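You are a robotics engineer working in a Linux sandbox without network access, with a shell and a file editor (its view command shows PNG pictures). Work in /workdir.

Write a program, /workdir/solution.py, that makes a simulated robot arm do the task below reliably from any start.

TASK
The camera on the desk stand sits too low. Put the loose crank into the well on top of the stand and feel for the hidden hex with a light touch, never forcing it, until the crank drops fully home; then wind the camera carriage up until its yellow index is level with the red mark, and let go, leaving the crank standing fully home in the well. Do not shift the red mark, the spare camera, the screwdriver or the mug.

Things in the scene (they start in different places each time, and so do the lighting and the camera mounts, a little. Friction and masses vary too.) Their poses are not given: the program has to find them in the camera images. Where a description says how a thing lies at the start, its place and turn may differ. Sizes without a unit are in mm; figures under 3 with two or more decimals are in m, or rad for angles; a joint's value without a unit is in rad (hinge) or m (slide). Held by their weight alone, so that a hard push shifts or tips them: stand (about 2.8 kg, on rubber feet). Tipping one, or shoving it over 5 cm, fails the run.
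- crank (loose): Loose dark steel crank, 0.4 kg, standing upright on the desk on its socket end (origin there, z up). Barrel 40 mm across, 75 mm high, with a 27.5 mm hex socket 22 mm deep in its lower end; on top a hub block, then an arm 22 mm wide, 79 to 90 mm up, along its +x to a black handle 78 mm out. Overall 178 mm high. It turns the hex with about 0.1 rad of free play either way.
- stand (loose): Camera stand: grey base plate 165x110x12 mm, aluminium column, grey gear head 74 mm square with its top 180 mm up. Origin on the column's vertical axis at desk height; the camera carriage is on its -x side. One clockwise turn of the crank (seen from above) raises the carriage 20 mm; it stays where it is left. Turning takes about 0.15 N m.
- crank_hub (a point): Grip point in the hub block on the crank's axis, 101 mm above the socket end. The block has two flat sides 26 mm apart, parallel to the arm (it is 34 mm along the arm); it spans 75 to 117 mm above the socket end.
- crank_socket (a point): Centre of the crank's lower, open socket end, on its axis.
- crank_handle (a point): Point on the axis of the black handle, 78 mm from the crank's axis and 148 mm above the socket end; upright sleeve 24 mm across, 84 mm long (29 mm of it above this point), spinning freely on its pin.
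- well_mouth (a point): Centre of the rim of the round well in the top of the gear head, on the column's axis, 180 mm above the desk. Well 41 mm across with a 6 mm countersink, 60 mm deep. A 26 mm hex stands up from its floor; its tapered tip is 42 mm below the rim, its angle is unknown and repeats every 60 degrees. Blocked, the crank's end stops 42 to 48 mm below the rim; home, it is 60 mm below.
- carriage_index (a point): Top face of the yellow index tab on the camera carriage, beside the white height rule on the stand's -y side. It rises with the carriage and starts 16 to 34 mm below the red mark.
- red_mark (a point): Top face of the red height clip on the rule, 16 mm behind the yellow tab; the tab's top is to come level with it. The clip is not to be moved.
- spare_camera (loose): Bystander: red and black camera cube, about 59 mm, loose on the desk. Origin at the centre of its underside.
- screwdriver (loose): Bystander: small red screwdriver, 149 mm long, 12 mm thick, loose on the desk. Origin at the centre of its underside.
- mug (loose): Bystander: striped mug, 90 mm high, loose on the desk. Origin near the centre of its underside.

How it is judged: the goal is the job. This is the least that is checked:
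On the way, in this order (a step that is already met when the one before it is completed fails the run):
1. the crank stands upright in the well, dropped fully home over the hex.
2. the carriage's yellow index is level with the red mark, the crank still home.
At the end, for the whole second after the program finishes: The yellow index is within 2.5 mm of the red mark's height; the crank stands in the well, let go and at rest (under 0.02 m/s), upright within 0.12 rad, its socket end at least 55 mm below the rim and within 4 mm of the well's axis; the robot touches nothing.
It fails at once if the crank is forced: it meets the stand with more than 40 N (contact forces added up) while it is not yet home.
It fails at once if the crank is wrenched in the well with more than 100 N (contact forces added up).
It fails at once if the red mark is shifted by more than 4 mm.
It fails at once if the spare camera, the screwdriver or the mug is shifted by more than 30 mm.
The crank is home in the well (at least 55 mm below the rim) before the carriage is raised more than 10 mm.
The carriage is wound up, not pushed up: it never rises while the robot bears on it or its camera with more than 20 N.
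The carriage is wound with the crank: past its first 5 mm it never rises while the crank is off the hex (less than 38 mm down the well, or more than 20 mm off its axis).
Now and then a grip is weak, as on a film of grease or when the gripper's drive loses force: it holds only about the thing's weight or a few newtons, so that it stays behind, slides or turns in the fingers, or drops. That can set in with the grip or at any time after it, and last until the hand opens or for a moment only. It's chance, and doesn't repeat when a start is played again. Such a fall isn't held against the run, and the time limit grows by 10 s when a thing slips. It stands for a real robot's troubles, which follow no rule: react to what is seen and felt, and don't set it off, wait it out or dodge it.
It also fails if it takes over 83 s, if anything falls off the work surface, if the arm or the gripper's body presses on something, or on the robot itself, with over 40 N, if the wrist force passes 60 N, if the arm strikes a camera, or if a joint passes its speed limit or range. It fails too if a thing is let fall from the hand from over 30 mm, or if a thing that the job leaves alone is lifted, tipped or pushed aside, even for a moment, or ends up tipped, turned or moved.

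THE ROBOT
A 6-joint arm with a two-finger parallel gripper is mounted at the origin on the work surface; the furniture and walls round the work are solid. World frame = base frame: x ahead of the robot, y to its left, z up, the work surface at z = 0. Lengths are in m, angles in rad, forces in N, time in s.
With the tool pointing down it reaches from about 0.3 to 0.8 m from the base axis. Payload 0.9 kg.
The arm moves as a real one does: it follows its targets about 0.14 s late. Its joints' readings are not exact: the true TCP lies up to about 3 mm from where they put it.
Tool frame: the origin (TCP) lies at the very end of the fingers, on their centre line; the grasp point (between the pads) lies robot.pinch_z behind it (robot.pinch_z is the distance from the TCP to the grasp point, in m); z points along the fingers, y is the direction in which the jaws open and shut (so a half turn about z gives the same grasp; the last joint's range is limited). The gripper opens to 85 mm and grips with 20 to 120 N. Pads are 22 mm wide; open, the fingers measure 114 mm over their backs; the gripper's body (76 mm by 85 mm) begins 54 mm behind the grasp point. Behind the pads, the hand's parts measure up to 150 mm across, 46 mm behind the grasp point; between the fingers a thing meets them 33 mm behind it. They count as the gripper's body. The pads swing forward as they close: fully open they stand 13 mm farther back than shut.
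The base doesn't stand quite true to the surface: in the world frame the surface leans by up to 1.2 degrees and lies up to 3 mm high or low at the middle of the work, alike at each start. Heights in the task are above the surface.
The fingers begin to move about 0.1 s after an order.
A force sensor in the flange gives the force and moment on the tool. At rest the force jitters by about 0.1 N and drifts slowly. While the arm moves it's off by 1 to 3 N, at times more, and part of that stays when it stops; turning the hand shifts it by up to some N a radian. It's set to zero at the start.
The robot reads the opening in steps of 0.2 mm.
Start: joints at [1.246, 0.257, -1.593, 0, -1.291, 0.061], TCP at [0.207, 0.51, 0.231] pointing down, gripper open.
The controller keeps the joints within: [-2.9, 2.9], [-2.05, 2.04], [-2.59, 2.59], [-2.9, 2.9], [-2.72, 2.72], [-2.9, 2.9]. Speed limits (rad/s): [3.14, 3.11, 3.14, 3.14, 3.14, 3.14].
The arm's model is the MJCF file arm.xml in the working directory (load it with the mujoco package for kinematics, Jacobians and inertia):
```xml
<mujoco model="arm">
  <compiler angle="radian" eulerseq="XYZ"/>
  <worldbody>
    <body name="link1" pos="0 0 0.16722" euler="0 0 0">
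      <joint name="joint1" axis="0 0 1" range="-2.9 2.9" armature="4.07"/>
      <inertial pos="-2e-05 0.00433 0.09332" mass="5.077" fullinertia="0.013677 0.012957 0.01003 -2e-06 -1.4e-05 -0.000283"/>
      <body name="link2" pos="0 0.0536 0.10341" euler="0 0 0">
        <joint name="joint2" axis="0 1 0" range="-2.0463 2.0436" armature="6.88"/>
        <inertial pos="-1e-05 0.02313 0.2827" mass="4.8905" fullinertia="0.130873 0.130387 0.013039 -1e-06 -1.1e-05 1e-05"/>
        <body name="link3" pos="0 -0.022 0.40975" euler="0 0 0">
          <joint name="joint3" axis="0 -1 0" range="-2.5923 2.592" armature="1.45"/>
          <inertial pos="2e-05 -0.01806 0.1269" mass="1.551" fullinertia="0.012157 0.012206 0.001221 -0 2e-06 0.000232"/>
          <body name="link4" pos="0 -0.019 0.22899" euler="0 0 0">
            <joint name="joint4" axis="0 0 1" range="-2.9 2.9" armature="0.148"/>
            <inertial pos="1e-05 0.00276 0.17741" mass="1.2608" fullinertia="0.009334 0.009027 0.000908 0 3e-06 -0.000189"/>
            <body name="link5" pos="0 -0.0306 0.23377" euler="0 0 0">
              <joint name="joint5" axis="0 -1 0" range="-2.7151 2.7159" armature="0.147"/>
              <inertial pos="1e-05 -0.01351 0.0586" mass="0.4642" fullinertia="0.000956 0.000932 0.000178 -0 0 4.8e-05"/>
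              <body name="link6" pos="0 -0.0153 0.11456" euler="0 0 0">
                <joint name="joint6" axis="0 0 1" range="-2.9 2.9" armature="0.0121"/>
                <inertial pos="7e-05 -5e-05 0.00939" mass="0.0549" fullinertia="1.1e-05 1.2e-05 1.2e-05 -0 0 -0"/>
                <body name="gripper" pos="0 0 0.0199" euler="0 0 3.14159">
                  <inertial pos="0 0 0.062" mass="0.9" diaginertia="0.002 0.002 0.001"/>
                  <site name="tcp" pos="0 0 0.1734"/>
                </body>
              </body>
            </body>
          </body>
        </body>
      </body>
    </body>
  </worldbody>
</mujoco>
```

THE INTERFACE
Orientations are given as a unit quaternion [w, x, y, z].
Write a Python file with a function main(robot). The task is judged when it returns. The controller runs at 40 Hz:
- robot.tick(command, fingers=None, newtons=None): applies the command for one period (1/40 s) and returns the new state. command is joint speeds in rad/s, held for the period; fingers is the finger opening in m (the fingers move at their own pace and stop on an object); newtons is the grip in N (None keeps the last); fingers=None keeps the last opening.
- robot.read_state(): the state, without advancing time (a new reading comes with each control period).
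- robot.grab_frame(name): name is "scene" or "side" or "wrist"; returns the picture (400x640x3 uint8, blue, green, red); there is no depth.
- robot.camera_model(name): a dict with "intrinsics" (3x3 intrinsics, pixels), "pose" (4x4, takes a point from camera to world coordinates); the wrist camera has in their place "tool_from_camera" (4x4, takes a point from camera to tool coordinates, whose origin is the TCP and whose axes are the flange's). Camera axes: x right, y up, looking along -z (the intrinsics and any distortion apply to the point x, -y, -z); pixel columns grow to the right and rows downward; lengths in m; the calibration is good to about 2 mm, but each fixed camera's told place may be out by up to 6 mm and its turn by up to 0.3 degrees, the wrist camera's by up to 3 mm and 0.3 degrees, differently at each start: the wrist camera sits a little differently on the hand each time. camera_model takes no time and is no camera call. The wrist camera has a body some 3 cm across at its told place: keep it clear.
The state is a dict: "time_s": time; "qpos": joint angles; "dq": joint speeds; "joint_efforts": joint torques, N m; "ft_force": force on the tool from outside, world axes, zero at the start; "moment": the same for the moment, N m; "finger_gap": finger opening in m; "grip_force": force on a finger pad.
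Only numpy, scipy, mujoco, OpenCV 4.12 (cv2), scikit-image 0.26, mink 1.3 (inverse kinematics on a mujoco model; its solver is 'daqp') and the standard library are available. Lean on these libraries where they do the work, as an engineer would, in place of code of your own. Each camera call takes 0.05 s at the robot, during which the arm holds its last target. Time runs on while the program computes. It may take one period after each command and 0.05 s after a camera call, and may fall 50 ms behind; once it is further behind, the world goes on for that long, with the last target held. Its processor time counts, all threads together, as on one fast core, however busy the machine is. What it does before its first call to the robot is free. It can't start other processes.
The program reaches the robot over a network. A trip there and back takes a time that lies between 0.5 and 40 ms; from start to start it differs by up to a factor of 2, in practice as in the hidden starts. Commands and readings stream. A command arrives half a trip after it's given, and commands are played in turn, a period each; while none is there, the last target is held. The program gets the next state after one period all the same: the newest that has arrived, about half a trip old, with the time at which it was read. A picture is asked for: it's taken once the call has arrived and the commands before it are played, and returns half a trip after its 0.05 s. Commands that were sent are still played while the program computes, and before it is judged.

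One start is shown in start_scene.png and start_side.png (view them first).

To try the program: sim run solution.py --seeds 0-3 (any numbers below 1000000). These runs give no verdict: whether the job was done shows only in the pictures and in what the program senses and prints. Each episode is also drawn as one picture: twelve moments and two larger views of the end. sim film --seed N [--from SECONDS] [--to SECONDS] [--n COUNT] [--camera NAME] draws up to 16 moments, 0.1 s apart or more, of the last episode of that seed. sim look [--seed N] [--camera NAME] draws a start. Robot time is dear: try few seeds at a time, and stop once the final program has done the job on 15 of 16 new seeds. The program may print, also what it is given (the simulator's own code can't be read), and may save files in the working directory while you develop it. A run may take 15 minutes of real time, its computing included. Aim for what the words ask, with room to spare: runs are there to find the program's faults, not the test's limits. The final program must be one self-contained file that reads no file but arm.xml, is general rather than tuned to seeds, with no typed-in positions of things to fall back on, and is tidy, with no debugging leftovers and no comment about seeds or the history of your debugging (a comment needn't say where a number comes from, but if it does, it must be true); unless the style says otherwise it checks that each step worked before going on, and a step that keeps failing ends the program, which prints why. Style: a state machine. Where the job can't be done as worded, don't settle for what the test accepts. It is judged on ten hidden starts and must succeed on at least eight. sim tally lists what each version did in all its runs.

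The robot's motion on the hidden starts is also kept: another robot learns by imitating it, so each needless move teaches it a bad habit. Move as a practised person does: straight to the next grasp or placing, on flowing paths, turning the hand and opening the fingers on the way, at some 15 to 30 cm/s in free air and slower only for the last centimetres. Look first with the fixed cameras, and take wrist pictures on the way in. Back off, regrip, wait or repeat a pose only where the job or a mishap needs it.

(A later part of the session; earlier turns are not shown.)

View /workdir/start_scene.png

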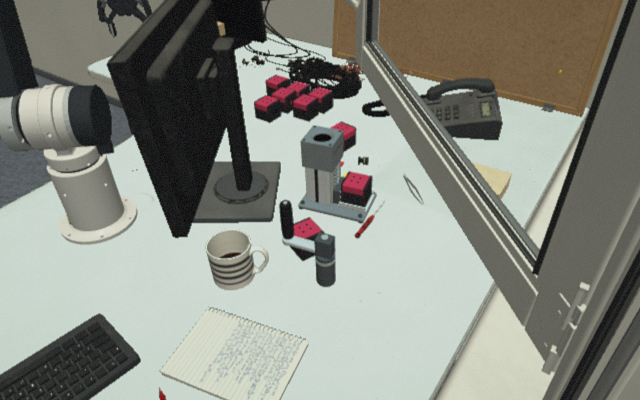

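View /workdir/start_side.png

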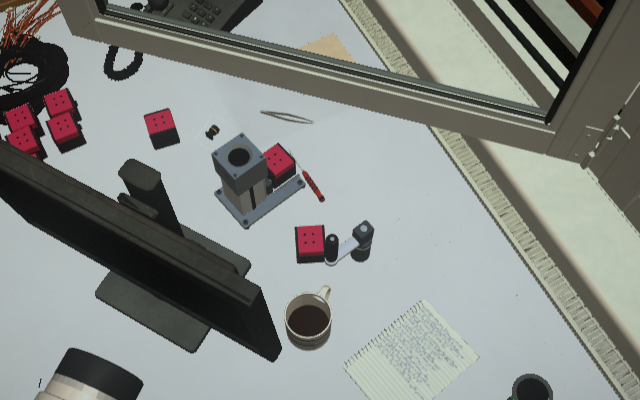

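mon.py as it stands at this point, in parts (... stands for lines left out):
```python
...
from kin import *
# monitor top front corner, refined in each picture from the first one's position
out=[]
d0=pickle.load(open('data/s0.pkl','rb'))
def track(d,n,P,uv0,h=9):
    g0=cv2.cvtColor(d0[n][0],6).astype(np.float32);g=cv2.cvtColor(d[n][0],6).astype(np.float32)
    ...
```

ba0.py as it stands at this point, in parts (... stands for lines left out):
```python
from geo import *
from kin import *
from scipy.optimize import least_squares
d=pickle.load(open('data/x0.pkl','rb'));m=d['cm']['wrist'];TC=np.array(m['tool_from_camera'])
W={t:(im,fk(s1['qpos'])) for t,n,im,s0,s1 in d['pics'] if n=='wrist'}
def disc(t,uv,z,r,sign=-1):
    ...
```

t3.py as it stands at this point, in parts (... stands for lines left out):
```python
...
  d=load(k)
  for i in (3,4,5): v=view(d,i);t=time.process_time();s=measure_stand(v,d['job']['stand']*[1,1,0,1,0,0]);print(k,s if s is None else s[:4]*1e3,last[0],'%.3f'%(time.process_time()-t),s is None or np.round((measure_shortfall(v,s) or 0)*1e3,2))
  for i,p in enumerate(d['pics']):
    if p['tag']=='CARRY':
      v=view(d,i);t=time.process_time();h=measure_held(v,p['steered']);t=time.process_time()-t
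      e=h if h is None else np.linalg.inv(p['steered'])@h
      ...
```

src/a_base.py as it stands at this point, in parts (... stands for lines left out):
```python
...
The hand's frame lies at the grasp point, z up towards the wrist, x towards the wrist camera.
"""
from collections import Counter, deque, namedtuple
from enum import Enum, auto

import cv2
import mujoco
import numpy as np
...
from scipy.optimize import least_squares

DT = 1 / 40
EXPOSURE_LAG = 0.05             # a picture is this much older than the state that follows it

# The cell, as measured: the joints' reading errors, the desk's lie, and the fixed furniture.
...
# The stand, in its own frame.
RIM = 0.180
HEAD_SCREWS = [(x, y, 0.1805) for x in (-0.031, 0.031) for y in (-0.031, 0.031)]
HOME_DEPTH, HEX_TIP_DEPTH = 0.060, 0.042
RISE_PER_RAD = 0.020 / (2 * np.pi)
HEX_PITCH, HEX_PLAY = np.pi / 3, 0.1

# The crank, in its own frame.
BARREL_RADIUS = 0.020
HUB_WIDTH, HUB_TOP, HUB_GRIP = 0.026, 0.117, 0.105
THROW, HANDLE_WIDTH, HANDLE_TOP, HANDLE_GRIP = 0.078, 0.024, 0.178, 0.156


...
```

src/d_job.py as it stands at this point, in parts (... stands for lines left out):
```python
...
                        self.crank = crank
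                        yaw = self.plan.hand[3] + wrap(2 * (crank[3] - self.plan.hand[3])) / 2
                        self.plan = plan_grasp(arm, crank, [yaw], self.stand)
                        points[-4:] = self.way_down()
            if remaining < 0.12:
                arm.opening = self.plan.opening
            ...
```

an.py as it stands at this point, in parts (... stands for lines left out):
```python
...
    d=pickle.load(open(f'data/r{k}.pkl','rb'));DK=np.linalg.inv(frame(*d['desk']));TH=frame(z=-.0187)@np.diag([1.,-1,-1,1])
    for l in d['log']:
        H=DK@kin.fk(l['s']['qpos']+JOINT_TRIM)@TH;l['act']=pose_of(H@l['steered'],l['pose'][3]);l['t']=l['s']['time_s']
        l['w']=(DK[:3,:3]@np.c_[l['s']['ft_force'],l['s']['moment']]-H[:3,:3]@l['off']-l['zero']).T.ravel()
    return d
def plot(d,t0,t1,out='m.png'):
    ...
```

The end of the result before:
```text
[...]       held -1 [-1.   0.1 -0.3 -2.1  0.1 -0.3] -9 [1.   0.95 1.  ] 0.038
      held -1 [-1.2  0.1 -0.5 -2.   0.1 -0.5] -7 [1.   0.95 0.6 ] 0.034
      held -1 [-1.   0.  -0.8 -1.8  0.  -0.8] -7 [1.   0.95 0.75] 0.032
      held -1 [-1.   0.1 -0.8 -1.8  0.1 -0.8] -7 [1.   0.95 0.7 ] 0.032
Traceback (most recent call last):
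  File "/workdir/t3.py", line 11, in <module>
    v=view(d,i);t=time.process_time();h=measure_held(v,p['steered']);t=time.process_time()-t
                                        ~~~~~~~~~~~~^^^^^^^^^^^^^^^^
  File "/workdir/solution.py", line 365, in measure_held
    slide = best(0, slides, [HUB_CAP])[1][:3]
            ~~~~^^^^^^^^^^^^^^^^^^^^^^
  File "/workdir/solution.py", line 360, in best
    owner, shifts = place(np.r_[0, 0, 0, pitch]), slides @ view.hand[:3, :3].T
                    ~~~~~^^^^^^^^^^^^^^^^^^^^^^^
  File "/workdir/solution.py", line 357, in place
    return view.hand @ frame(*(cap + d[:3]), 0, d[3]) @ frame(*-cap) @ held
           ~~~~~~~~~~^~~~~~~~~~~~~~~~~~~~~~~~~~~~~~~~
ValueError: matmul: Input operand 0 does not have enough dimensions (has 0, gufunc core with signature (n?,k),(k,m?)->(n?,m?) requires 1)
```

```bash
cd /workdir; sed -i "s/if p\['tag'\]=='CARRY':/if p['tag']=='CARRY' and p['name']=='wrist':/" t3.py; python t3.py 11 12; cat > t4.py <<'E'
from an import *
import solution as S
d=load(6);i=9;v=view(d,i);h=d['pics'][i]['steered'];f=S.fit_circles
def g(*a): print('start',a[4]*1e3);r=f(*a);return r
S.fit_circles=g;measure_held(v,h);measure_held(view(d,8),h);S.fit_circles=f
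DK=np.linalg.inv(frame(*DESK_IN_BASE));TH=frame(z=-.0187)@np.diag([1.,-1,-1,1])
s=pickle.load(open('data/s0.pkl','rb'));x=pickle.load(open('data/x0.pkl','rb'));m=s['wrist'][1];mt=calibrate_mount(s['wrist'][0],m['intrinsics'],np.linalg.inv(TH)@m['tool_from_camera'],.0187)
V={t:View(im,m['intrinsics'],DK@kin.fk(s1['qpos']+JOINT_TRIM)@TH@mt) for t,n,im,s0,s1 in x['pics'] if n=='wrist'}
st=np.mean([measure_stand(V[t],np.array([.556,-.142,0,2.24,0,0])) for t in 'befg'],0);print(st*1e3)
def edges(view,stand,plate):
    heights=np.arange(0.035,0.125,0.0001)
    def tint(y,below=0.):
        x,z=np.meshgrid(np.linspace(*plate.xs,7),heights-below);return np.nan_to_num(plate.tint(view.sample(view.colour,carry(frame(*stand),np.dstack([x,np.full_like(x,y),z]))))).clip(0).mean(1)
    h=plate_height(view,stand,plate)
    if h is None:return [np.nan]*2
    near=abs(heights-h)<.008
    return [1e3*np.average(heights,weights=(e-.4*e[near].max()).clip(0)*near+1e-12) for e in (tint(plate.inner-.001)-tint(plate.inner+.001),tint(plate.outer+.001,plate.thickness)-tint(plate.outer-.001,plate.thickness))]
for t in 'acdbeg':
    e=carry(np.linalg.inv(frame(*st)),V[t].eye);print(t,'cot %.2f'%((e[2]-.062)/(-e[1]-.043)),np.array(edges(V[t],st,INDEX)+edges(V[t],st,MARK)))
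for k in (0,3,4,5,6,7,12):
  d=load(k);st=np.mean([measure_stand(view(d,i),d['job']['stand']*[1,1,0,1,0,0]) for i in (3,4,5)],0)
  for i in (3,4):
    v=view(d,i);e=carry(np.linalg.inv(frame(*st)),v.eye);print(k,'cot %.2f'%((e[2]-.062)/(-e[1]-.043)),np.array(edges(v,st,INDEX)+edges(v,st,MARK)))
E
python t4.py
```

```text
11 [ 486.95 -255.48    0.9  2117.67] [1.   0.88 1.   0.71 1.  ] 0.031 17.8
11 [ 485.2 -256.7    0.5 2116.2] [0.96 0.88 0.96 0.75 0.92] 0.031 18.07
11 [ 486.87 -255.58    1.32 2113.13] [0.79 1.   0.83 0.92 0.83] 0.030 0.0
      held 1 [-3.8  0.3 -1.2  0.2  0.3 -1.2] 34 [1.   1.   1.   0.46] 0.068
      held 1 [-3.8  0.3 -1.2  0.2  0.3 -1.3] 34 [0.96 1.   1.   0.46] 0.068
      held 1 [-3.8  0.3 -1.2  0.2  0.3 -1.2] 34 [0.96 1.   1.   0.5 ] 0.036
12 [ 526.49 -152.89   -0.06 2206.21] [1.   0.92 0.67 1.   0.92] 0.020 30.93
12 [ 526.58 -152.87    0.06 2207.24] [1. 1. 1. 1. 1.] 0.020 31.1
12 [ 526.71 -152.85    0.04 2207.29] [1.   1.   0.96 0.96 1.  ] 0.020 54.77
      held 1 [-3.9 -0.2 -5.1  5.1 -0.2 -5.4] 78 [1.   1.   1.   0.38] 0.037
      held 1 [-4.  -0.2 -5.1  5.1 -0.2 -5.4] 78 [1.   1.   1.   0.38] 0.035
      held 1 [-3.9 -0.2 -5.1  5.1 -0.2 -5.4] 78 [1.   1.   1.   0.38] 0.037
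start [ -1.61  -0.37  -4.67 -40.  ]
start [ 0.58  0.25 -0.22  0.  ]
[ 556.24 -141.89   -0.08 2244.57    0.      0.  ]
a cot 1.66 [51.96 52.44 73.47 70.25]
c cot 1.64 [52.24 53.25 74.24 71.26]
d cot 1.91 [52.27 53.13 74.14 70.86]
b cot 2.38 [50.92 52.46 73.83 70.13]
e cot 3.53 [51.72 54.13 76.43 70.66]
g cot 11.43 [51.35 52.85 77.89 75.23]
0 cot 2.48 [51.21 52.91 74.24 70.42]
0 cot 3.72 [50.16 52.5  75.03 69.  ]
3 cot 2.63 [50.94 52.95 87.49 83.22]
3 cot 4.03 [50.48 53.03 88.77 82.2 ]
4 cot 2.67 [52.39 54.51 76.79 72.28]
4 cot 3.87 [51.95 54.66 78.08 71.14]
5 cot 2.48 [54.35 55.71 79.07 74.56]
5 cot 3.83 [54.46 56.32 81.08 73.52]
6 cot 2.32 [54.2  55.66 86.27 82.19]
6 cot 4.10 [53.23 55.75 87.87 80.99]
7 cot 2.51 [52.99 54.47 77.31 72.65]
7 cot 3.89 [52.94 55.23 79.33 71.85]
12 cot 2.57 [53.41 55.08 87.15 83.11]
12 cot 3.78 [53.09 54.95 88.25 82.02]
```

```bash
cd /workdir; python - <<'E'
from an import *
for k in (0,2,3,4,5,6,7,11,12):
  d=load(k);T=np.array([l['t'] for l in d['log']]);o=[]
  for p in d['pics'][3:]:
    t=p['s']['time_s'];i=np.searchsorted(T,t-1e-6)
    if p['tag']!='AUDIT' and i<len(T):o.append('%.0f/%.0f'%((t-T[i-1])*1e3,(T[i]-t)*1e3))
  print(k,[round(p['s']['time_s'],4) for p in d['pics'][:3]],T[0].round(4),o,np.unique(np.diff(T).round(4),return_counts=True)[1])
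E
```

```text
0 [0.05, 0.1, 0.15] 0.25 ['50/25', '50/25', '50/25', '50/25', '58/25', '50/25', '50/25', '50/25', '50/25', '50/25'] [802   9   1   1]
2 [0.05, 0.1, 0.15] 0.2333 ['50/25', '50/25', '58/25', '50/25', '50/25', '50/25', '50/25', '50/25', '50/25', '50/25'] [814   9   1   1]
3 [0.05, 0.1, 0.15] 0.225 ['50/25', '50/25', '50/25', '50/25', '58/25', '50/25', '50/25', '50/25', '50/25', '50/25', '50/25'] [1190   10    1    1]
4 [0.05, 0.1, 0.15] 0.2333 ['50/25', '50/25', '50/25', '58/25', '50/25', '50/25', '50/25', '50/25', '50/25', '50/25'] [798   9   1   1]
5 [0.05, 0.1, 0.15] 0.2583 ['50/25', '50/25', '50/25', '50/25', '58/25', '50/25', '50/25', '50/25', '50/25', '50/25'] [810   9   1   1]
6 [0.05, 0.1, 0.15] 0.2583 ['50/25', '50/25', '50/25', '50/25', '58/25', '50/25', '50/25', '50/25', '50/25', '50/25'] [832   9   1   1]
7 [0.05, 0.1, 0.15] 0.2417 ['50/25', '50/25', '50/25', '50/25', '50/25', '58/25', '50/25', '50/25'] [349   7   1]
11 [0.05, 0.1, 0.15] 0.275 ['50/25', '58/25', '50/25', '50/25', '50/25', '50/25', '50/25'] [297   6   1]
12 [0.05, 0.1, 0.15] 0.325 ['50/25', '50/25', '50/25', '50/75', '58/25', '50/25', '50/25'] [330   5   1   1]
```

```bash
cd /workdir; python - <<'E'
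from ed import sub
sub('src/a_base.py',"0.117, 0.105","0.117, 0.101","EXPOSURE_LAG = 0.05             # a picture is this much older than the state that follows it","CAMERA_CALL = 0.05",
"HOME_DEPTH, HEX_TIP_DEPTH = 0.060, 0.042","HOME_DEPTH, BLOCKED_DEPTH = 0.060, 0.045","HEX_PITCH, HEX_PLAY = np.pi / 3, 0.1","HEX_PLAY = 0.1",
"THROW, HANDLE_WIDTH,","THROW, SWEEP = 0.078, 0.091\nHANDLE_WIDTH,","= 0.078, 0.024, 0.178","= 0.024, 0.178","from enum import Enum, auto\n","from enum import Enum, auto\nfrom functools import cache\n")
sub('src/b_vision.py',"-0.052, -0.029, 0.002,","-0.052, -0.0293, 0.0013,","-0.052, -0.039, 0.002,","-0.0527, -0.038, 0.0013,",
"def spokes(circle)","@cache\ndef spokes(circle)",
"""    slide = best(0, slides, [HUB_CAP])[1][:3]
    sight = cap + slide - carry(np.linalg.inv(view.hand), view.eye)
    slides = slide + np.outer(np.linspace(-0.024, 0.024, 7), sight)
    _, start = max((best(pitch, slides, circles) for pitch in np.arange(-0.3, 0.3, 0.01)), key=lambda c: c[0])
""","""    start = best(0, slides, [HUB_CAP])[1]
    fitted, _ = fit_circles(view, [HUB_CAP], place, (0.01, 0.0004, 0.01, 0.01), start)
    slide = carry(np.linalg.inv(view.hand) @ fitted, HUB_CAP.centre) - cap
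    sight = cap + slide - carry(np.linalg.inv(view.hand), view.eye)
    slides = slide + np.outer((0, -0.012, 0.012), sight)
    pitches = sorted(np.arange(-0.55, 0.55, 0.0125), key=abs)
    _, start = max((best(pitch, slides, circles[1:]) for pitch in pitches), key=lambda c: c[0])
""","-0.026:0.0101:0.001]","-0.026:0.0181:0.002]",
'''def spot_crank(views):
    """The rough pose of the crank standing on the desk; None if unseen."""
    evidence = [crank_evidence(view, 0.0) for view in views]
''','''def spot_crank(views, ruled_out=()):
    """The rough pose of the crank standing on the desk, not at the places `ruled_out`; None if unseen."""
    evidence = [crank_evidence(view) for view in views]
    for barrel, _, _ in evidence:
        for place in ruled_out:
            cv2.circle(barrel, ((place[:2] - MAP_CORNER) / MAP_STEP).astype(int), 7, -2, -1)
''',"crank_evidence(view, base)","crank_evidence(view)","base + z","z","base + height","height",
"def measure_rise",'''def measure_turn(view, stand):
    """The yaw of the crank standing in the well, from the cap on its handle; None if unseen."""
    for yaw in np.arange(-np.pi, np.pi, 0.3):
        guess = carry(frame(*stand[:2], stand[2] + RIM - HOME_DEPTH, yaw), HANDLE_CAP.centre)
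        handle = find_disc(view, guess, HANDLE_CAP, 0.007, 0.016)
        if handle is not None and abs(np.linalg.norm(handle[:2] - stand[:2]) - THROW) < 0.012:
            return np.arctan2(*(handle - stand[:3])[1::-1])
    return None


def measure_lift(view, home, cap):
    """How far above its pose at `home` the crank stands, by one of its caps; None if unseen."""
    shifts = np.mgrid[-0.003:0.0031:0.00075, -0.003:0.0031:0.00075, -0.004:0.021:0.002].reshape(3, -1).T
    start = shifts[contrast(view, frame(*home), cap, shifts).argmax()]
    fitted, seen = fit_circles(view, [cap], lambda d: frame(*d) @ frame(*home), (0.0015, 0.0015, 0.02), start)
    return fitted[2, 3] - home[2] if seen[0] > 0.7 else None


def measure_rise''')
s=open('src/c_arm.py').read()
def cut(s,a,b,new): i=s.index(a);j=s.index(b,i);return s[:i]+new+s[j:]
s=cut(s,"    def steer(","    def step(","")
s=cut(s,"    def learn_offset","    def in_sight",'''    def learn_offset(self):
        """Fit how the force sensor's offset shifts as the hand turns, from the free motion so far."""
        headings, readings = (np.array(column) - np.mean(column, axis=0) for column in zip(*self.felt))
        self.offset = np.linalg.solve(headings.T @ headings + 0.1 * np.eye(2), headings.T @ readings)

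    def reading(self, ticks):
        return np.mean([reading - facing @ self.offset for facing, reading in self.felt[-ticks:]], axis=0)

    def tare(self, ticks=6):
        self.zero = self.reading(ticks)

    def wrench(self, ticks=2):
        """Force on the hand, and moment about the flange, since the last tare."""
        return (self.reading(ticks) - self.zero).reshape(2, 3)

''')
s=cut(s,'    def look(','\n\ndef schedule','''    def look(self, name="wrist"):
        asked = self.state["time_s"]
        image = self.robot.grab_frame(name)
        self.states.append(self.robot.read_state())
        if name != "wrist":
            camera = self.robot.camera_model(name)
            return View(image, camera["intrinsics"], self.from_base @ camera["pose"])
        # The picture dates from the start of the call; a delay under 10 ms is only the clock's graininess.
        taken = self.state["time_s"] - CAMERA_CALL
        known = {s["time_s"]: (s["qpos"], s["dq"]) for s in self.states}
        joints = CubicHermiteSpline(list(known), *zip(*known.values()))
        hand = self.hand(joints(taken if taken - asked > 0.01 else asked))
        return View(image, self.intrinsics, hand @ self.mount, hand)
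''')
s=cut(s,'    def move(','    def release','''    def move(self, *poses, **pace):
        """Glide through free air; stops short and returns False if the hand meets something."""
        before = self.reading(4)[:3]
        for _ in self.glide(np.array([self.pose, *poses]), **pace):
            if np.linalg.norm(self.reading(2)[:3] - before) > BUMP:
                self.step(self.actual())
                return False
        return True

    def close_to(self, opening, speed):
        for self.opening in np.r_[np.arange(self.gap, opening, -speed * DT)[1:], opening]:
            self.step(self.pose)

    def grip(self, width, newtons, speed=0.1):
        """Close on a thing about `width` wide; tells whether the fingers stopped on it."""
        self.squeeze = newtons
        self.close_to(width - 0.002, speed)
        self.opening = 0.0
        for _ in range(30):
            self.step(self.pose)
            if np.ptp([s["finger_gap"] for s in self.states][-3:]) < 3e-4 and self.gap < width + 0.004:
                break
        return self.holds(width)

    def holds(self, width):
        return abs(self.gap - width) < 0.004

''')
s=cut(s,'def plan_grasp','    if best[0] < 0.002','''def plan_grasp(arm, crank, yaws, stand, least_tilt=0.0):
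    """The most upright grip on the hub, at the first of `yaws` that will do, with room to spare."""
    best = (-np.inf, None)
    for tilt in np.arange(least_tilt, 0.23, 0.02):
        for yaw in yaws:
            for way in np.arange(0, 2 * np.pi, np.pi / 4) if tilt else [0]:
                grasp = hub_grasp(crank, yaw, tilt * heading(way + np.arctan2(crank[1], crank[0])))
                room = clearance(arm, grasp.hand, grasp.opening, stand)
                best = max(best, (room, grasp), key=lambda option: option[0])
            if best[0] > 0.008:
                return best[1]
''')
open('src/c_arm.py','w').write(s)
sub('src/c_arm.py','''class Arm:
    """Steers a frame that is fixed to the hand, and reads the arm's senses in the desk frame."""
''','''BUMP = 18.0     # N: more than the force sensor's offset explains


class Arm:
    """Steers the hand and reads the arm's senses, all in the desk frame."""
''',"        self.steered = np.eye(4)\n","","""        self.wrenches = []
        self.turning_offset, self.zero = np.zeros((3, 2)), np.zeros((3, 2))
""","""        self.felt = []
        self.offset, self.zero = np.zeros((2, 6)), np.zeros(6)
""",'''"""The steered frame's pose by the joint readings."""''','''"""The hand's pose by the joint readings; `pose` is where it is aimed."""''',
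' @ self.steered, self.pose[3])',', self.pose[3])',"frame(*pose) @ np.linalg.inv(self.steered)","frame(*pose)",
'''        raw = self.from_base[:3, :3] @ np.c_[self.state["ft_force"], self.state["moment"]]
        self.wrenches.append((self.hand(self.state["qpos"])[:3, :3], raw))
''','''        reading = np.array([self.state["ft_force"], self.state["moment"]]) @ self.from_base[:3, :3].T
        self.felt.append((self.hand(self.state["qpos"])[:2, 0], reading.ravel()))
''',"def schedule(points, speed, enter, leave, gentle, accel=0.7):","def schedule(points, speed, leave=0.0, gentle=0.0, accel=0.7):",
"speed=0.28, enter=0.0, leave","speed=0.28, leave","schedule(points, speed, enter, leave","schedule(points, speed, leave","np.r_[enter, np.min","np.r_[0, np.min","np.arange(0 if enter else -0.1,","np.arange(-0.1,",
"The last `gentle` metres are slower. `points` may be corrected on the way.","The last `gentle` metres are slower, ending at speed `leave`. `points` may be corrected on the way.",
"np.abs(eased[1, -1] - points[-1]).max() > 3e-4","np.abs(eased[1, -1] - points[-1]).max() > 5e-4",
"# ---------------------------------------------------------------- clearances",'''def ramp(distance, speed, accel):
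    """How far along a straight move of `distance` (which may be negative) each control period gets."""
    line = np.outer((0, abs(distance)), np.eye(6)[0])
    return distance * schedule(line, speed, accel=accel)[0][:, 1]


# ---------------------------------------------------------------- clearances''')
E
cat > src/d_job.py <<'E'
# ---------------------------------------------------------------- the job

class State(Enum):
    SURVEY = auto()         # find the stand and the crank with the fixed cameras
    APPROACH = auto()       # fly past the height rule, reading it, and down to the crank
    GRASP = auto()          # close on the hub
    CARRY = auto()          # lift the crank and bring it over the well
    INSERT = auto()         # lower it until it touches the hex
    SEAT = auto()           # turn it under its own weight until it drops home
    TAKE_HANDLE = auto()
    WIND = auto()
    CHECK_HEIGHT = auto()
    LET_GO = auto()
    DONE = auto()
    # Where the window sash bars the handle's way round, the crank is worked like a ratchet.
    STROKE = auto()
    TURN_BACK = auto()
    # After mishaps.
    INSPECT = auto()        # read the rule standing still
    FIND = auto()           # look for the crank on the desk again
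    REACH = auto()          # go down to it again
    ALIGN = auto()          # square a slipped crank up with the well
    SET_DOWN = auto()       # put back a crank that won't stay still in the fingers
    FIND_IN_WELL = auto()
    TAKE_HUB = auto()       # get the fingers round a crank that stands in the well


TRIES = 4
WORK_YAW = SASH_RAIL[3]     # hand broadside to the sash and the monitor's post: its slimmest between them
WRIST_TURN = 2.7            # how far the hand may be turned either way from the arm's bearing
HUB_SQUEEZE, HANDLE_SQUEEZE = 60, 20
LOOSE = HUB_WIDTH + 0.002   # fingers this far apart turn the hub but leave it free to drop
LOOSE_LAG = 0.15            # the hub then trails the hand by this angle
HEX_TORQUE = 0.09           # more than rubbing takes, less than winding does
LEVEL = 0.0012              # the index counts as level within this


class Job:
    def __init__(self, arm):
        self.arm = arm
        self.setbacks = Counter()
        self.stand = self.crank = None      # poses, as last known
        self.plan = None                    # the Grasp meant for the crank on the desk
        self.ruled_out = []                 # places where the wrist camera found no crank
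        self.held = None                    # the crank's frame in the hand
        self.aim = None                     # the pose at which the held crank is aimed
        self.shortfall = None               # of the index below the mark, before winding
        self.to_go = None                   # what is left of it
        self.unwound = None                 # a picture of the carriage before winding
        self.seated = False

    def run(self):
        state = State.SURVEY
        try:
            while state is not State.DONE:
                print(f"{self.arm.state['time_s']:5.1f} s  {state.name}")
                state = getattr(self, state.name.lower())()
        except Abort as reason:
            print(f"Stopped: {reason}.")
            if self.seated:
                self.withdraw()
        else:
            print("Done: the index is level with the mark and the crank stands home in the well.")

    def retry(self, trouble, state):
        """Go on to `state` after a setback, unless that setback keeps coming."""
        self.setbacks[trouble] += 1
        if self.setbacks[trouble] >= TRIES:
            raise Abort(f"{trouble}, {TRIES} times")
        print(f"         {trouble}")
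        return state

    # ------------------------------------------------------------ where things are

    @property
    def flip(self):
        """The held crank's yaw less the hand's."""
        return 0.0 if self.held[0, 0] > 0 else np.pi

    @property
    def cramped(self):
        return room_to_sash(self.stand) < SWEEP + 0.014

    def hand_for(self, crank):
        return pose_of(frame(*crank) @ np.linalg.inv(self.held), crank[3] - self.flip)

    def held_pose(self):
        hand = self.arm.actual()
        return pose_of(frame(*hand) @ self.held, hand[3] + self.flip)

    def depth(self):
        """How far the held crank's socket end is below the rim."""
        return self.stand[2] + RIM - self.held_pose()[2]

    def in_well(self, depth, yaw):
        return np.r_[self.stand[:2], self.stand[2] + RIM - depth, yaw, 0, 0]

    def free_sector(self):
        """First and last yaw of the held crank in the longest clockwise stroke that misses the sash."""
        barred = np.arccos(min(1, (room_to_sash(self.stand) - 0.008) / SWEEP)) + 0.1
        middle = np.arctan2(self.stand[1], self.stand[0]) + self.flip
        sectors = [(min(sash - barred - LOOSE_LAG, middle + WRIST_TURN),
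                    max(sash - 2 * np.pi + barred, middle - WRIST_TURN))
                   for sash in SASH_RAIL[3] + 2 * np.pi * np.arange(2)]
        return max(sectors, key=lambda sector: sector[0] - sector[1])

    def entry(self, height):
        """The crank's pose this high over the well, turned to leave room for the search."""
        return self.in_well(-height, self.free_sector()[0] if self.cramped else WORK_YAW + 0.6 + self.flip)

    def viewpoint(self, x, y, z):
        """A pose in the stand's frame, with the wrist camera beside the rule and clear of the sash."""
        pose = np.r_[carry(frame(*self.stand), (x, y, z)), wrap(self.stand[3] - np.pi + 0.3), 0, 0]
        pose[:2] -= heading(SASH_RAIL[3]) * max(0, 0.075 - room_to_sash(pose))
        return pose

    def overhead(self, pose):
        """The pose lifted clear of the stand, and of a crank standing in it."""
        return raised(pose, max(0, 0.35 - pose[2]))

    # ------------------------------------------------------------ to the crank

    def survey(self):
        arm = self.arm
        views = [arm.look("scene"), arm.look("side")]
        arm.mount = calibrate_mount(arm.robot.grab_frame("wrist"), arm.intrinsics, arm.mount, arm.robot.pinch_z)
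        self.stand, self.crank = spot_stand(views), spot_crank(views)
        if self.stand is None or self.crank is None:
            return self.retry("the fixed cameras don't show both the stand and the crank", State.SURVEY)
        self.choose_grasp()
        return State.APPROACH

    def choose_grasp(self):
        """Of the two ways round, prefer the shorter turn, or the longer stroke if the stand is cramped."""
        bearing = np.arctan2(self.crank[1], self.crank[0])
        yaws = [bearing + wrap(self.crank[3] + flip - bearing) for flip in (np.pi, 0)]
        if not self.cramped:
            yaws.sort(key=lambda yaw: abs(yaw - WORK_YAW))
        yaws = [yaw for yaw in yaws if abs(yaw - bearing) < WRIST_TURN]
        self.plan = plan_grasp(self.arm, self.crank, yaws[:1], self.stand) or \
            plan_grasp(self.arm, self.crank, yaws[1:], self.stand)
        if self.plan is None:
            raise Abort("the crank stands where the hand has no room to grip it")

    def way_down(self):
        axis = np.r_[frame(*self.plan.hand)[:3, 2], 0, 0, 0]
        return [self.plan.hand + back * axis for back in (0.17, 0.14, 0.06, 0)]

    def read_stand(self):
        """One wrist picture's pose of the stand and shortfall of the index; either may be None."""
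        view = self.arm.look()
        stand = measure_stand(view, self.stand)
        if stand is None:
            return None, None
        self.stand = stand
        oblique = carry(np.linalg.inv(frame(*stand)), view.eye)[1] < -0.10
        shortfall = measure_shortfall(view, stand) if oblique else None
        return stand, shortfall if shortfall is not None and 0.010 < shortfall < 0.040 else None

    def approach(self):
        arm = self.arm
        round_monitor = np.r_[carry(frame(*MONITOR_CORNER), (0.04, MONITOR_WIDTH + 0.17, 0.25)), 0.4, 0, 0]
        past_rule = [self.viewpoint(0.085, -0.21, 0.245), self.viewpoint(0.075, -0.12, 0.245),
                     self.viewpoint(0.04, -0.01, 0.26)]
        points = np.array([arm.pose, round_monitor, *past_rule, *self.way_down()])
        path, shots, readings = arm.glide(points, gentle=0.03), [-0.165, -0.125, -0.045], []
        for remaining in path:
            eye = carry(np.linalg.inv(frame(*self.stand)) @ frame(*arm.actual()), arm.mount[:3, 3])
            if eye[1] > shots[len(readings)] and eye[0] < 0.15:
                readings.append(self.read_stand())
            if len(readings) == len(shots) or remaining < 0.2:
                break
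        arm.learn_offset()
        stands, shortfalls = ([r[i] for r in readings if r[i] is not None] for i in range(2))
        if not shortfalls or np.ptp(shortfalls) > 0.002:
            return self.retry("no clear reading of the rule", State.INSPECT)
        self.stand = np.median(stands, axis=0)
        self.shortfall = self.to_go = np.mean(shortfalls)
        return self.descend(path, points)

    def descend(self, path, points):
        """Follow the path down to the hub, correcting its end by wrist pictures on the way."""
        arm, shots, seen = self.arm, [0.21, 0.12], False
        arm.tare()
        for remaining in path:
            if shots and remaining < shots[0] and arm.in_sight(carry(frame(*self.crank), HUB_CAP.centre)):
                shots = [shot for shot in shots[1:] if shot < remaining - 0.02]
                crank = measure_crank(arm.look(), self.crank, 0.022)
                if crank is not None:
                    self.crank, seen = crank, True
                    yaw = self.plan.hand[3] + wrap(2 * (crank[3] - self.plan.hand[3])) / 2
                    tilt = max(0, round(np.linalg.norm(self.plan.hand[4:]), 2) - 0.02)
                    self.plan = plan_grasp(arm, crank, [yaw], self.stand, tilt)
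                    if self.plan is None:
                        raise Abort("the crank stands where the hand has no room to grip it")
                    points[-4:] = self.way_down()
            if remaining < 0.07 and not seen:
                self.ruled_out.append(self.crank)
                return self.retry("the crank isn't where it was thought to be", State.FIND)
            if remaining < 0.11 and seen:
                arm.opening = self.plan.opening
            if np.linalg.norm(arm.wrench()[0]) > BUMP:
                return self.retry("the hand met something on its way to the crank", State.FIND)
        return State.GRASP

    def grasp(self):
        if not self.arm.grip(HUB_WIDTH, HUB_SQUEEZE, speed=0.08):
            self.arm.release(self.plan.opening)
            return self.retry("the fingers didn't close on the hub", State.REACH)
        self.held = self.plan.held
        return State.CARRY

    # ------------------------------------------------------------ into the well

    def track_grip(self):
        """Update `held` from a wrist picture; how far the socket has strayed, or None if out of hand."""
        held = measure_held(self.arm.look(), self.plan.held)
        if held is None or carry(held, (0, 0, HUB_GRIP))[2] < -0.020:
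            return None
        strayed, self.held = np.linalg.norm(held[:3, 3] - self.held[:3, 3]), held
        return strayed

    def carry(self):
        arm = self.arm

        def way_in():
            return [self.hand_for(self.entry(height)) for height in (0.050, 0.030, 0.006)]

        start = arm.pose
        points = np.array([start, raised(start, 0.07), raised(start, 0.225) * [1, 1, 1, 1, 0.5, 0.5], *way_in()])
        lifted = arrived = False
        for remaining in arm.glide(points, leave=0.03, gentle=0.02):
            if not arm.holds(HUB_WIDTH):
                return self.lose_crank()
            if not lifted and arm.actual()[2] > start[2] + 0.012:
                lifted = True
                if self.track_grip() is None or self.held_pose()[2] < 0.008:
                    return self.retry("the crank slid in the fingers as it was lifted", State.SET_DOWN)
                points[-3:] = way_in()
            elif not arrived and remaining < 0.04:
                arrived = True
                strayed = self.track_grip()
                if strayed is None or strayed > 0.005:
                    return self.retry("the crank slipped on the way", State.ALIGN)
                if strayed > 0.001:
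                    points[-3:] = way_in()
        self.aim = pose_of(frame(*arm.pose) @ self.held, arm.pose[3] + self.flip)
        arm.tare()
        return State.INSERT

    def comply(self, sink, turn=0.0):
        """Move the held crank for one period, giving way to the well; returns the upward force."""
        force, moment = self.arm.wrench()
        sideways = np.array([-moment[1], moment[0]]) / 0.26      # the moment tells it better than the force
        drift = 0.0012 * (sideways - sideways.clip(-1, 1))
        if sink > 0:
            sink *= np.clip(1 - force[2] / 7, -0.5, 1)
        self.aim = self.aim + DT * np.r_[drift, -sink, turn, 0, 0]
        self.arm.step(self.hand_for(self.aim))
        return force[2]

    def insert(self):
        pressed = 0
        while pressed < 50:
            depth = self.depth()
            push = self.comply(np.interp(depth, [-0.015, -0.008, 0.006, 0.011, 0.027, 0.038],
                                         [0.060, 0.030, 0.030, 0.050, 0.050, 0.010]))
            if not self.arm.holds(HUB_WIDTH):
                return self.lose_crank()
            if depth > BLOCKED_DEPTH + 0.002 or (depth > 0.038 and push > 2):
                return State.SEAT
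            pressed += 50 if push > 20 else push > 2
        self.arm.step(self.arm.actual())
        return self.retry("the crank caught on its way down the well", State.ALIGN)

    def seat(self):
        arm = self.arm
        arm.opening = LOOSE
        self.aim[2] = self.held_pose()[2]
        arm.step(self.hand_for(self.aim))
        if self.unwound is None:
            self.unwound = arm.look("scene")
        arm.dwell(0.1)
        arm.tare(3)
        way = (-1, 1)[self.setbacks["the crank didn't drop home"] % 2]
        slid = max(0, -carry(self.held, (0, 0, HUB_GRIP))[2])
        start = self.aim.copy()
        for tick in range(1, 80):
            self.aim = start + [0, 0, -min(slid, 0.001 * tick), way * 0.8 * DT * (tick - 2 + 2 * 0.6 ** tick), 0, 0]
            arm.step(self.hand_for(self.aim))
            if -way * arm.wrench()[1][2] > HEX_TORQUE and tick > 4:
                break
        self.aim[3] = self.held_pose()[3] + way * 0.02
        arm.step(self.hand_for(self.aim))
        self.held = self.held @ frame(z=slid)
        self.aim[2] += slid
        self.crank = self.in_well(HOME_DEPTH, self.aim[3] - way * LOOSE_LAG)
        lift = measure_lift(arm.look(), self.crank, HUB_CAP)
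        if lift is None:
            return self.retry("the hub isn't between the fingers", State.FIND_IN_WELL)
        if lift > 0.006:
            return self.retry("the crank didn't drop home", State.SEAT)
        self.seated = True
        if abs(self.to_go) < LEVEL / 2:
            return State.CHECK_HEIGHT
        return State.STROKE if self.cramped else State.TAKE_HANDLE

    # ------------------------------------------------------------ winding

    def take_handle(self):
        """From the hub the open fingers rise and slide along the arm; from overhead they come down."""
        arm = self.arm
        arm.release(0.048)
        handle = np.r_[carry(frame(*self.crank), (THROW, 0, HANDLE_GRIP)), arm.pose[3], 0, 0]
        low = arm.pose[2] < handle[2]
        corner = np.r_[arm.pose[:2], handle[2] + 0.006, handle[3:]] if low else raised(handle, 0.11)
        if not arm.move(corner, *[raised(handle, 0.05)] * (not low), handle, speed=0.2):
            return self.retry("the hand met something on its way to the handle", State.FIND_IN_WELL)
        arm.tare(3)
        if not arm.grip(HANDLE_WIDTH, HANDLE_SQUEEZE):
            return self.retry("the fingers didn't close on the handle", State.FIND_IN_WELL)
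        return State.WIND

    def winding_angle(self):
        """The counter-clockwise turn that levels the index; going back has the play to cross first."""
        return -self.to_go / RISE_PER_RAD + (2 * HEX_PLAY if self.to_go < 0 else 0)

    def wind(self):
        """Lead the handle round, giving way to loads that don't turn it."""
        arm, start = self.arm, self.crank[3]
        centre, slack = arm.pose - np.r_[THROW * heading(start), 0, 0, 0, 0], 0
        give, limit = np.zeros(3), np.array([0.008, 0.008, 0.0025])
        for travel in ramp(THROW * self.winding_angle(), 0.16, 0.4):
            self.crank[3] = start + travel / THROW
            outward = heading(self.crank[3])
            force, moment = arm.wrench()
            load = np.array([force[:2] @ outward, force[2] + 2])
            outwards, upwards = 0.0007 * DT * (load - load.clip(-4, 4))
            give = np.clip(give + np.r_[outwards * outward, upwards], -limit, limit)
            arm.step(centre + np.r_[THROW * outward + give[:2], give[2], 0, 0, 0])
            slack = slack + 1 if abs(travel) > 0.02 and np.linalg.norm(moment[:2]) < 0.15 else 0
            if slack > 12 or not arm.holds(HANDLE_WIDTH):
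                return self.retry("the handle slipped out of the fingers", State.FIND_IN_WELL)
            if np.linalg.norm(force[:2]) > 14 or abs(force[2]) > 22:
                arm.step(arm.actual())
                return self.retry("the handle binds", State.FIND_IN_WELL)
        arm.dwell(0.15)
        return State.CHECK_HEIGHT

    def stroke(self):
        """Wind by the hub, fingers loose, as far as is needed or as there is room."""
        first, last = self.free_sector()
        start, wanted = self.aim[3], self.winding_angle() + (2 * LOOSE_LAG if self.to_go < 0 else 0)
        turn = np.clip(wanted, min(0, last - start), max(0, first - start))
        for travel in ramp(THROW * turn, 0.14, 0.4):
            self.aim[3] = start + travel / THROW
            self.arm.step(self.hand_for(self.aim))
            if np.linalg.norm(self.arm.wrench()[0]) > BUMP:
                raise Abort("the crank binds")
        self.arm.dwell(0.15)
        self.crank[3] = self.aim[3] - np.sign(turn) * LOOSE_LAG
        if turn - wanted < 0.1:
            return State.CHECK_HEIGHT
        self.to_go += turn * RISE_PER_RAD
        return State.TURN_BACK

    def turn_back(self):
        """Lift the crank just off the hex and turn it back for another stroke."""
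        arm = self.arm
        self.aim[3] = self.crank[3] + HEX_PLAY
        arm.move(self.hand_for(self.aim))
        if not arm.grip(HUB_WIDTH, HUB_SQUEEZE):
            return self.retry("the fingers didn't close on the hub", State.FIND_IN_WELL)
        self.aim[2] = self.crank[2]
        self.held = np.linalg.inv(frame(*arm.pose)) @ frame(*self.aim)
        self.seated = False
        for step in np.diff(ramp(0.025, 0.06, 0.4), prepend=0):
            self.comply(-step / DT)
        lift = measure_lift(arm.look(), self.held_pose() - [0, 0, 0.016, 0, 0, 0], HUB_CAP)
        if lift is None or lift < 0.011:
            return self.retry("the crank stayed on the hex", State.FIND_IN_WELL)
        for step in np.diff(ramp(THROW * (self.free_sector()[0] - self.aim[3]), 0.14, 0.4), prepend=0):
            self.comply(0, step / THROW / DT)
        arm.tare()
        return State.INSERT

    def update_to_go(self):
        rise = measure_rise(self.unwound, self.arm.look("scene"), self.stand)
        if rise is None:
            raise Abort("the carriage can't be seen, so its height is unchecked")
        self.to_go = self.shortfall - rise

    def check_height(self):
        self.update_to_go()
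        print(f"         index {1000 * self.to_go:+.1f} mm short of the mark")
        if abs(self.to_go) < LEVEL:
            return State.LET_GO
        at_handle = self.arm.pose[2] > self.crank[2] + HANDLE_GRIP - 0.01
        again = State.STROKE if self.cramped else State.WIND if at_handle else State.TAKE_HANDLE
        return self.retry("the index isn't level with the mark", again)

    def withdraw(self):
        self.arm.release(0.048)
        self.arm.move(raised(self.arm.pose, 0.055), speed=0.2)

    def let_go(self):
        at_hub = np.linalg.norm(self.arm.pose[:2] - self.stand[:2]) < THROW / 2
        self.withdraw()
        lift = measure_lift(self.arm.look(), self.crank, HUB_CAP if at_hub else HANDLE_CAP)
        if lift is None or lift > 0.008:
            self.seated = lift is None
            return self.retry("the crank isn't seen standing home", State.FIND_IN_WELL)
        return State.DONE

    # ------------------------------------------------------------ after mishaps

    def inspect(self):
        arm = self.arm
        view = self.viewpoint(0.075 - 0.015 * self.setbacks["no clear reading of the rule"], -0.115, 0.245)
        arm.move(raised(arm.pose, 0.02), view)
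        arm.dwell(0.2)
        self.shortfall = self.to_go = self.read_stand()[1]
        if self.shortfall is None:
            return self.retry("no clear reading of the rule", State.INSPECT)
        return State.REACH

    def lose_crank(self):
        """The crank has left the fingers: look for it where it must have come down."""
        self.arm.opening = 0.085
        if np.linalg.norm(self.held_pose()[:2] - self.stand[:2]) < 0.02:
            return self.retry("the crank slipped into the well", State.FIND_IN_WELL)
        near = np.linalg.norm(self.arm.actual()[:3] - self.plan.hand[:3]) < 0.09
        return self.retry("the crank slipped from the fingers", State.REACH if near else State.FIND)

    def find(self):
        arm = self.arm
        arm.opening = 0.085
        arm.move(self.overhead(arm.pose), self.overhead(self.viewpoint(0.075, -0.12, 0)))
        self.crank = spot_crank([arm.look("scene"), arm.look("side")], self.ruled_out)
        if self.crank is None:
            return self.retry("no crank is seen standing on the desk", State.FIND_IN_WELL)
        self.choose_grasp()
        return State.REACH

    def reach(self):
        arm = self.arm
        arm.opening = 0.085
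        way = self.way_down()
        if np.linalg.norm(arm.pose[:2] - way[0][:2]) < 0.05:
            arm.move(way[1])
        points = np.array([arm.pose, *way[np.allclose(arm.pose, way[1], atol=0.002):]])
        points = np.array([arm.pose, *way]) if len(points) < 5 and False else points
        return self.descend(arm.glide(points, gentle=0.03), points)

    def align(self):
        arm = self.arm
        for _ in range(3):
            if not arm.holds(HUB_WIDTH):
                return self.lose_crank()
            strayed = self.track_grip()
            if strayed is None:
                break
            self.aim = self.entry(0.022)
            if self.depth() > 0.038:
                self.aim = self.in_well(self.depth(), self.held_pose()[3])
                return State.SEAT
            if strayed < 0.0015 and np.allclose(self.hand_for(self.aim), arm.pose, atol=0.015):
                arm.move(self.hand_for(self.aim))
                arm.tare(4)
                return State.INSERT
            if self.depth() > 0:
                arm.move(raised(arm.pose, self.depth() + 0.015), speed=0.06)
            arm.move(self.hand_for(self.aim), speed=0.15)
            arm.dwell(0.1)
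        if self.depth() > 0:
            return self.retry("the crank has slipped in the well", State.FIND_IN_WELL)
        return self.retry("the crank won't stay still in the fingers", State.SET_DOWN)

    def set_down(self):
        """Put the crank back where it stood, righting it there if it has swung, and open the hand."""
        arm, place = self.arm, self.plan.hand
        if np.linalg.norm(arm.pose[:2] - place[:2]) > 0.02:
            top = arm.pose[2] + 0.03 - place[2]
            arm.move(raised(arm.pose, 0.03), raised(place, top), raised(place, 0.12), raised(place, 0.035))
        arm.dwell(0.15)
        arm.tare(3)
        while arm.pose[2] > place[2] - 0.004 and arm.wrench()[0][2] < 3 and arm.holds(HUB_WIDTH):
            arm.step(raised(arm.pose, -0.025 * DT))
        for rigid in (False, True):
            if self.track_grip() is None:
                break
            crank = self.held_pose()
            swing = heading(crank[3]) * (crank[4:] @ heading(crank[3]))
            if np.linalg.norm(swing) < 0.04:
                self.crank = np.r_[crank[:2], 0, self.crank[3], 0, 0]
                break
            upright = self.hand_for(np.r_[crank[:2], crank[2] - BARREL_RADIUS * np.linalg.norm(swing), crank[3],
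                                          crank[4:] - swing])
            if rigid and clearance(arm, upright, arm.gap, self.stand) < 0.002:
                raise Abort("the crank has swung in the fingers and there is no room to right it")
            arm.move(upright if rigid else np.r_[upright[:3], arm.pose[3:]], speed=0.08)
            self.crank = np.r_[crank[:2], 0, self.crank[3], 0, 0]
        arm.release(0.085)
        self.choose_grasp()
        return State.REACH

    def find_in_well(self):
        arm = self.arm
        arm.release(0.06)
        above = np.r_[self.stand[:2] - 0.05 * heading(WORK_YAW), 0.39, WORK_YAW, 0, 0]
        arm.move(self.overhead(arm.pose), above)
        arm.dwell(0.1)
        yaw = measure_turn(arm.look(), self.stand)
        if yaw is None:
            raise Abort("the crank stands neither in the well nor on the desk; it may have fallen over")
        self.crank = self.in_well(HOME_DEPTH, yaw)
        if self.unwound is not None:
            self.update_to_go()
        if self.seated and abs(self.to_go) < LEVEL:
            return State.DONE
        return State.TAKE_HANDLE if self.seated and not self.cramped else State.TAKE_HUB

    def take_hub(self):
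        arm = self.arm
        flip = np.pi if self.cramped or abs(wrap(self.crank[3] - WORK_YAW - 0.4)) > np.pi / 2 else 0.0
        self.held = frame(z=-HUB_GRIP, yaw=flip)
        self.aim = self.in_well(BLOCKED_DEPTH, WORK_YAW + wrap(self.crank[3] - flip - WORK_YAW) + flip)
        hand = self.hand_for(self.aim)
        if not arm.move(raised(hand, 0.15), raised(hand, 0.08), hand, gentle=0.02):
            return self.retry("the hand met something on its way to the hub", State.FIND_IN_WELL)
        arm.close_to(LOOSE, 0.1)
        return State.SEAT


def main(robot):
    model = mujoco.MjModel.from_xml_path("arm.xml")
    Job(Arm(robot, model)).run()
E
python - <<'E'
from ed import sub
sub('src/c_arm.py','''    if best[0] < 0.002:
        raise Abort("the crank stands where the hand has no room to grip it")
    return best[1]
''','''    return best[1] if best[0] > 0.002 else None
''','''def plan_grasp(arm, crank, yaws, stand, least_tilt=0.0):
    """The most upright grip on the hub, at the first of `yaws` that will do, with room to spare."""''','''def plan_grasp(arm, crank, yaw, stand, least_tilt=0.0):
    """The most upright grip on the hub at this yaw that has room to spare; None if there is no room."""''',
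'''        for yaw in yaws:
            for way in np.arange(0, 2 * np.pi, np.pi / 4) if tilt else [0]:
                grasp = hub_grasp(crank, yaw, tilt * heading(way + np.arctan2(crank[1], crank[0])))
                room = clearance(arm, grasp.hand, grasp.opening, stand)
                best = max(best, (room, grasp), key=lambda option: option[0])
            if best[0] > 0.008:
                return best[1]
''','''        for way in np.arange(0, 2 * np.pi, np.pi / 4) if tilt else [0]:
            grasp = hub_grasp(crank, yaw, tilt * heading(way + np.arctan2(crank[1], crank[0])))
            room = clearance(arm, grasp.hand, grasp.opening, stand)
            best = max(best, (room, grasp), key=lambda option: option[0])
        if best[0] > 0.008:
            break
''')
sub('src/d_job.py','''        yaws = [yaw for yaw in yaws if abs(yaw - bearing) < WRIST_TURN]
        self.plan = plan_grasp(self.arm, self.crank, yaws[:1], self.stand) or \\
            plan_grasp(self.arm, self.crank, yaws[1:], self.stand)
''','''        self.adopt_grasp(plan_grasp(self.arm, self.crank, yaw, self.stand)
                         for yaw in yaws if abs(yaw - bearing) < WRIST_TURN)

    def adopt_grasp(self, plans):
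        self.plan = next((plan for plan in plans if plan is not None), None)
''','''                    self.plan = plan_grasp(arm, crank, [yaw], self.stand, tilt)
                    if self.plan is None:
                        raise Abort("the crank stands where the hand has no room to grip it")
                    points[-4:] = self.way_down()
''','''                    self.adopt_grasp([plan_grasp(arm, crank, yaw, self.stand, tilt)])
                    points[-len(self.way_down()):] = self.way_down()
''','''        way = self.way_down()
        if np.linalg.norm(arm.pose[:2] - way[0][:2]) < 0.05:
            arm.move(way[1])
        points = np.array([arm.pose, *way[np.allclose(arm.pose, way[1], atol=0.002):]])
        points = np.array([arm.pose, *way]) if len(points) < 5 and False else points
        return self.descend(arm.glide(points, gentle=0.03), points)
''','''        points = np.array([arm.pose, raised(arm.pose, max(0, 0.26 - arm.pose[2])), *self.way_down()])
        return self.descend(arm.glide(points, gentle=0.03), points)
''',"points[-len(self.way_down()):]","points[-4:]")
sub('src/z_dev.py',"steered=a.steered,zero=a.zero,off=a.turning_offset","steered=s.job.held if s.tag in('CARRY','INSERT','SEAT','ALIGN','TURN_BACK') else np.eye(4),zero=a.zero,off=a.offset",
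"steered=arm.steered","steered=job.held,plan=job.plan and job.plan.held,crank=None if job.crank is None else job.crank.copy()","arm.steer(); ","","job.run(); print('DONE',arm.state['time_s'])\n        if AUDIT:","job.run(); print('END',arm.state['time_s'],job.shortfall)\n        if not job.seated: raise Abort('x')\n        if AUDIT:",
"if isinstance(v,(np.ndarray,float))}","if isinstance(v,(np.ndarray,float))}")
sub('an.py',"l['w']=(DK[:3,:3]@np.c_[l['s']['ft_force'],l['s']['moment']]-H[:3,:3]@l['off']-l['zero']).T.ravel()","F=DK[:3,:3]@np.c_[l['s']['ft_force'],l['s']['moment']];l['w']=(F-H[:3,:3]@l['off']-l['zero']).T.ravel() if l['off'].shape==(3,2) else F.T.ravel()-H[:2,0]@l['off']-l['zero']")
E
./go.sh; python t3.py 0 2 3 4 5 6 7 11 12
```

```text
0 [ 556.48 -141.9    -0.3  2240.66] [1.   0.88 0.   1.   0.83] 0.032 19.81
0 [ 556.41 -141.93   -0.23 2243.64] [1.   1.   0.83 1.   0.96] 0.029 19.86
0 [ 556.3  -141.78    0.19 2244.93] [1.   1.   0.96 1.   0.83] 0.026 22.6
      held -1 [ 1.  -0.3 -0.3  1.2 -0.3 -0.3] 2 [1.   0.95 0.85] 0.045
      held -1 [ 1.  -0.3 -0.2  1.1 -0.3 -0.2] 1 [1.   0.95 0.8 ] 0.041
2 None [1.   0.95 0.8 ] 0.001 True
2 [ 582.57 -275.6     0.86 2151.07] [1.   1.   1.   0.92 0.92] 0.030 25.17
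2 [ 582.22 -276.      0.24 2155.77] [1.   1.   0.96 0.83 0.92] 0.026 0.0
      held 1 [ 0.4 -0.2  0.1 -0.1 -0.2  0.1] -4 [1. 1. 1. 1.] 0.056
      held 1 [-2.9 -0.  -3.3 -0.  -0.  -3.4] 25 [1. 1. 1. 1.] 0.059
3 [ 552.45 -129.86   -0.01 2449.37] [1.   0.88 0.71 1.   0.83] 0.029 32.84
3 [ 552.53 -129.78    0.22 2449.51] [1.   1.   0.79 1.   0.92] 0.027 32.9
3 [ 552.54 -129.8     0.18 2449.98] [1.   1.   0.92 1.   0.92] 0.027 0.0
      held -1 [ 0.8 -0.1  0.8  1.  -0.1  0.8] 1 [1.   0.95 1.  ] 0.045
      held -1 [ 0.8 -0.2  0.7  1.  -0.2  0.7] 2 [1.   0.95 1.  ] 0.046
4 [ 485.61 -201.77    0.6  2676.84] [1.   0.96 1.   1.   0.92] 0.031 20.53
4 [ 485.51 -201.73    0.62 2677.72] [1.   1.   0.92 1.   0.92] 0.030 20.53
4 [ 485.25 -201.7     0.3  2678.62] [1.   1.   0.88 0.96 0.88] 0.030 29.47
      held -1 [-3.8 -0.1 -1.5  0.7 -0.1 -1.6] 39 [1.   0.95 1.  ] 0.051
      held -1 [-4.  -0.2 -1.7  0.8 -0.2 -1.8] 41 [1.  0.9 0.7] 0.049
5 [ 532.14 -141.41    1.32 2265.6 ] [1.   0.88 0.   0.96 0.71] 0.027 21.31
5 [ 532.03 -141.72    1.   2269.91] [1.   1.   0.79 0.88 0.79] 0.026 21.1
5 [ 532.03 -141.95    0.12 2269.37] [1.   1.   0.88 0.88 1.  ] 0.027 20.24
      held 1 [ 0.9 -0.1 -0.3  0.5 -0.1 -0.3] -3 [1.   0.83 1.   0.79] 0.058
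      held 1 [ 0.8 -0.1 -0.3  0.5 -0.1 -0.3] -2 [1.   1.   1.   0.79] 0.049
6 [ 508.55 -151.83    0.25 2620.  ] [1.   0.88 0.   1.   1.  ] 0.030 28.81
6 [ 508.53 -151.7     0.32 2621.97] [1.   1.   1.   1.   0.92] 0.022 29.02
6 [ 508.41 -151.67    0.25 2620.36] [1.   1.   0.88 0.88 0.96] 0.025 38.11
      held 1 [ 0.1  0.1 -0.8  0.5  0.1 -0.8] 4 [1.   0.83 1.   0.75] 0.055
      held 1 None True [0.33 0.5  0.83 0.08] 0.044
7 [ 525.23 -137.77    1.1  2237.4 ] [1.   0.88 0.   1.   0.83] 0.031 20.7
7 [ 524.79 -137.93    0.5  2238.75] [1.   1.   0.96 0.96 0.92] 0.028 20.67
7 [ 524.5  -137.92    0.09 2238.74] [1.   1.   0.88 0.96 1.  ] 0.031 21.87
      held -1 [-1.   0.1 -0.3 -2.1  0.1 -0.3] -9 [1.   0.95 1.  ] 0.042
      held -1 [-1.1  0.1 -0.5 -2.   0.1 -0.5] -8 [1.   0.95 0.6 ] 0.046
      held -1 [-1.   0.  -0.8 -1.8  0.  -0.8] -7 [1.   0.95 0.75] 0.042
      held -1 [-1.   0.1 -0.8 -1.8  0.1 -0.8] -7 [1.   0.95 0.7 ] 0.041
11 [ 486.95 -255.48    0.9  2117.67] [1.   0.88 1.   0.71 1.  ] 0.027 17.4
11 [ 485.2 -256.7    0.5 2116.2] [0.96 0.88 0.96 0.75 0.92] 0.027 17.47
11 [ 486.87 -255.58    1.32 2113.13] [0.79 1.   0.83 0.92 0.83] 0.025 0.0
      held 1 [-3.8  0.3 -1.2  0.2  0.3 -1.2] 34 [1.   1.   1.   0.46] 0.053
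      held 1 [-3.8  0.3 -1.2  0.2  0.3 -1.3] 34 [1.   1.   1.   0.46] 0.051
      held 1 [-3.8  0.3 -1.2  0.2  0.3 -1.3] 34 [1.   1.   1.   0.46] 0.054
12 [ 526.49 -152.89   -0.06 2206.21] [1.   0.92 0.67 1.   0.92] 0.027 30.36
12 [ 526.58 -152.87    0.06 2207.24] [1. 1. 1. 1. 1.] 0.027 30.34
12 [ 526.71 -152.85    0.04 2207.29] [1.   1.   0.96 0.96 1.  ] 0.028 35.7
      held 1 [-3.9 -0.2 -5.1  5.1 -0.2 -5.4] 78 [1.   1.   1.   0.38] 0.057
      held 1 [-4.  -0.2 -5.1  5.1 -0.2 -5.4] 78 [1.   1.   1.   0.38] 0.050
      held 1 [-4.  -0.2 -5.1  5.1 -0.2 -5.4] 78 [1.   1.   1.   0.38] 0.048
```

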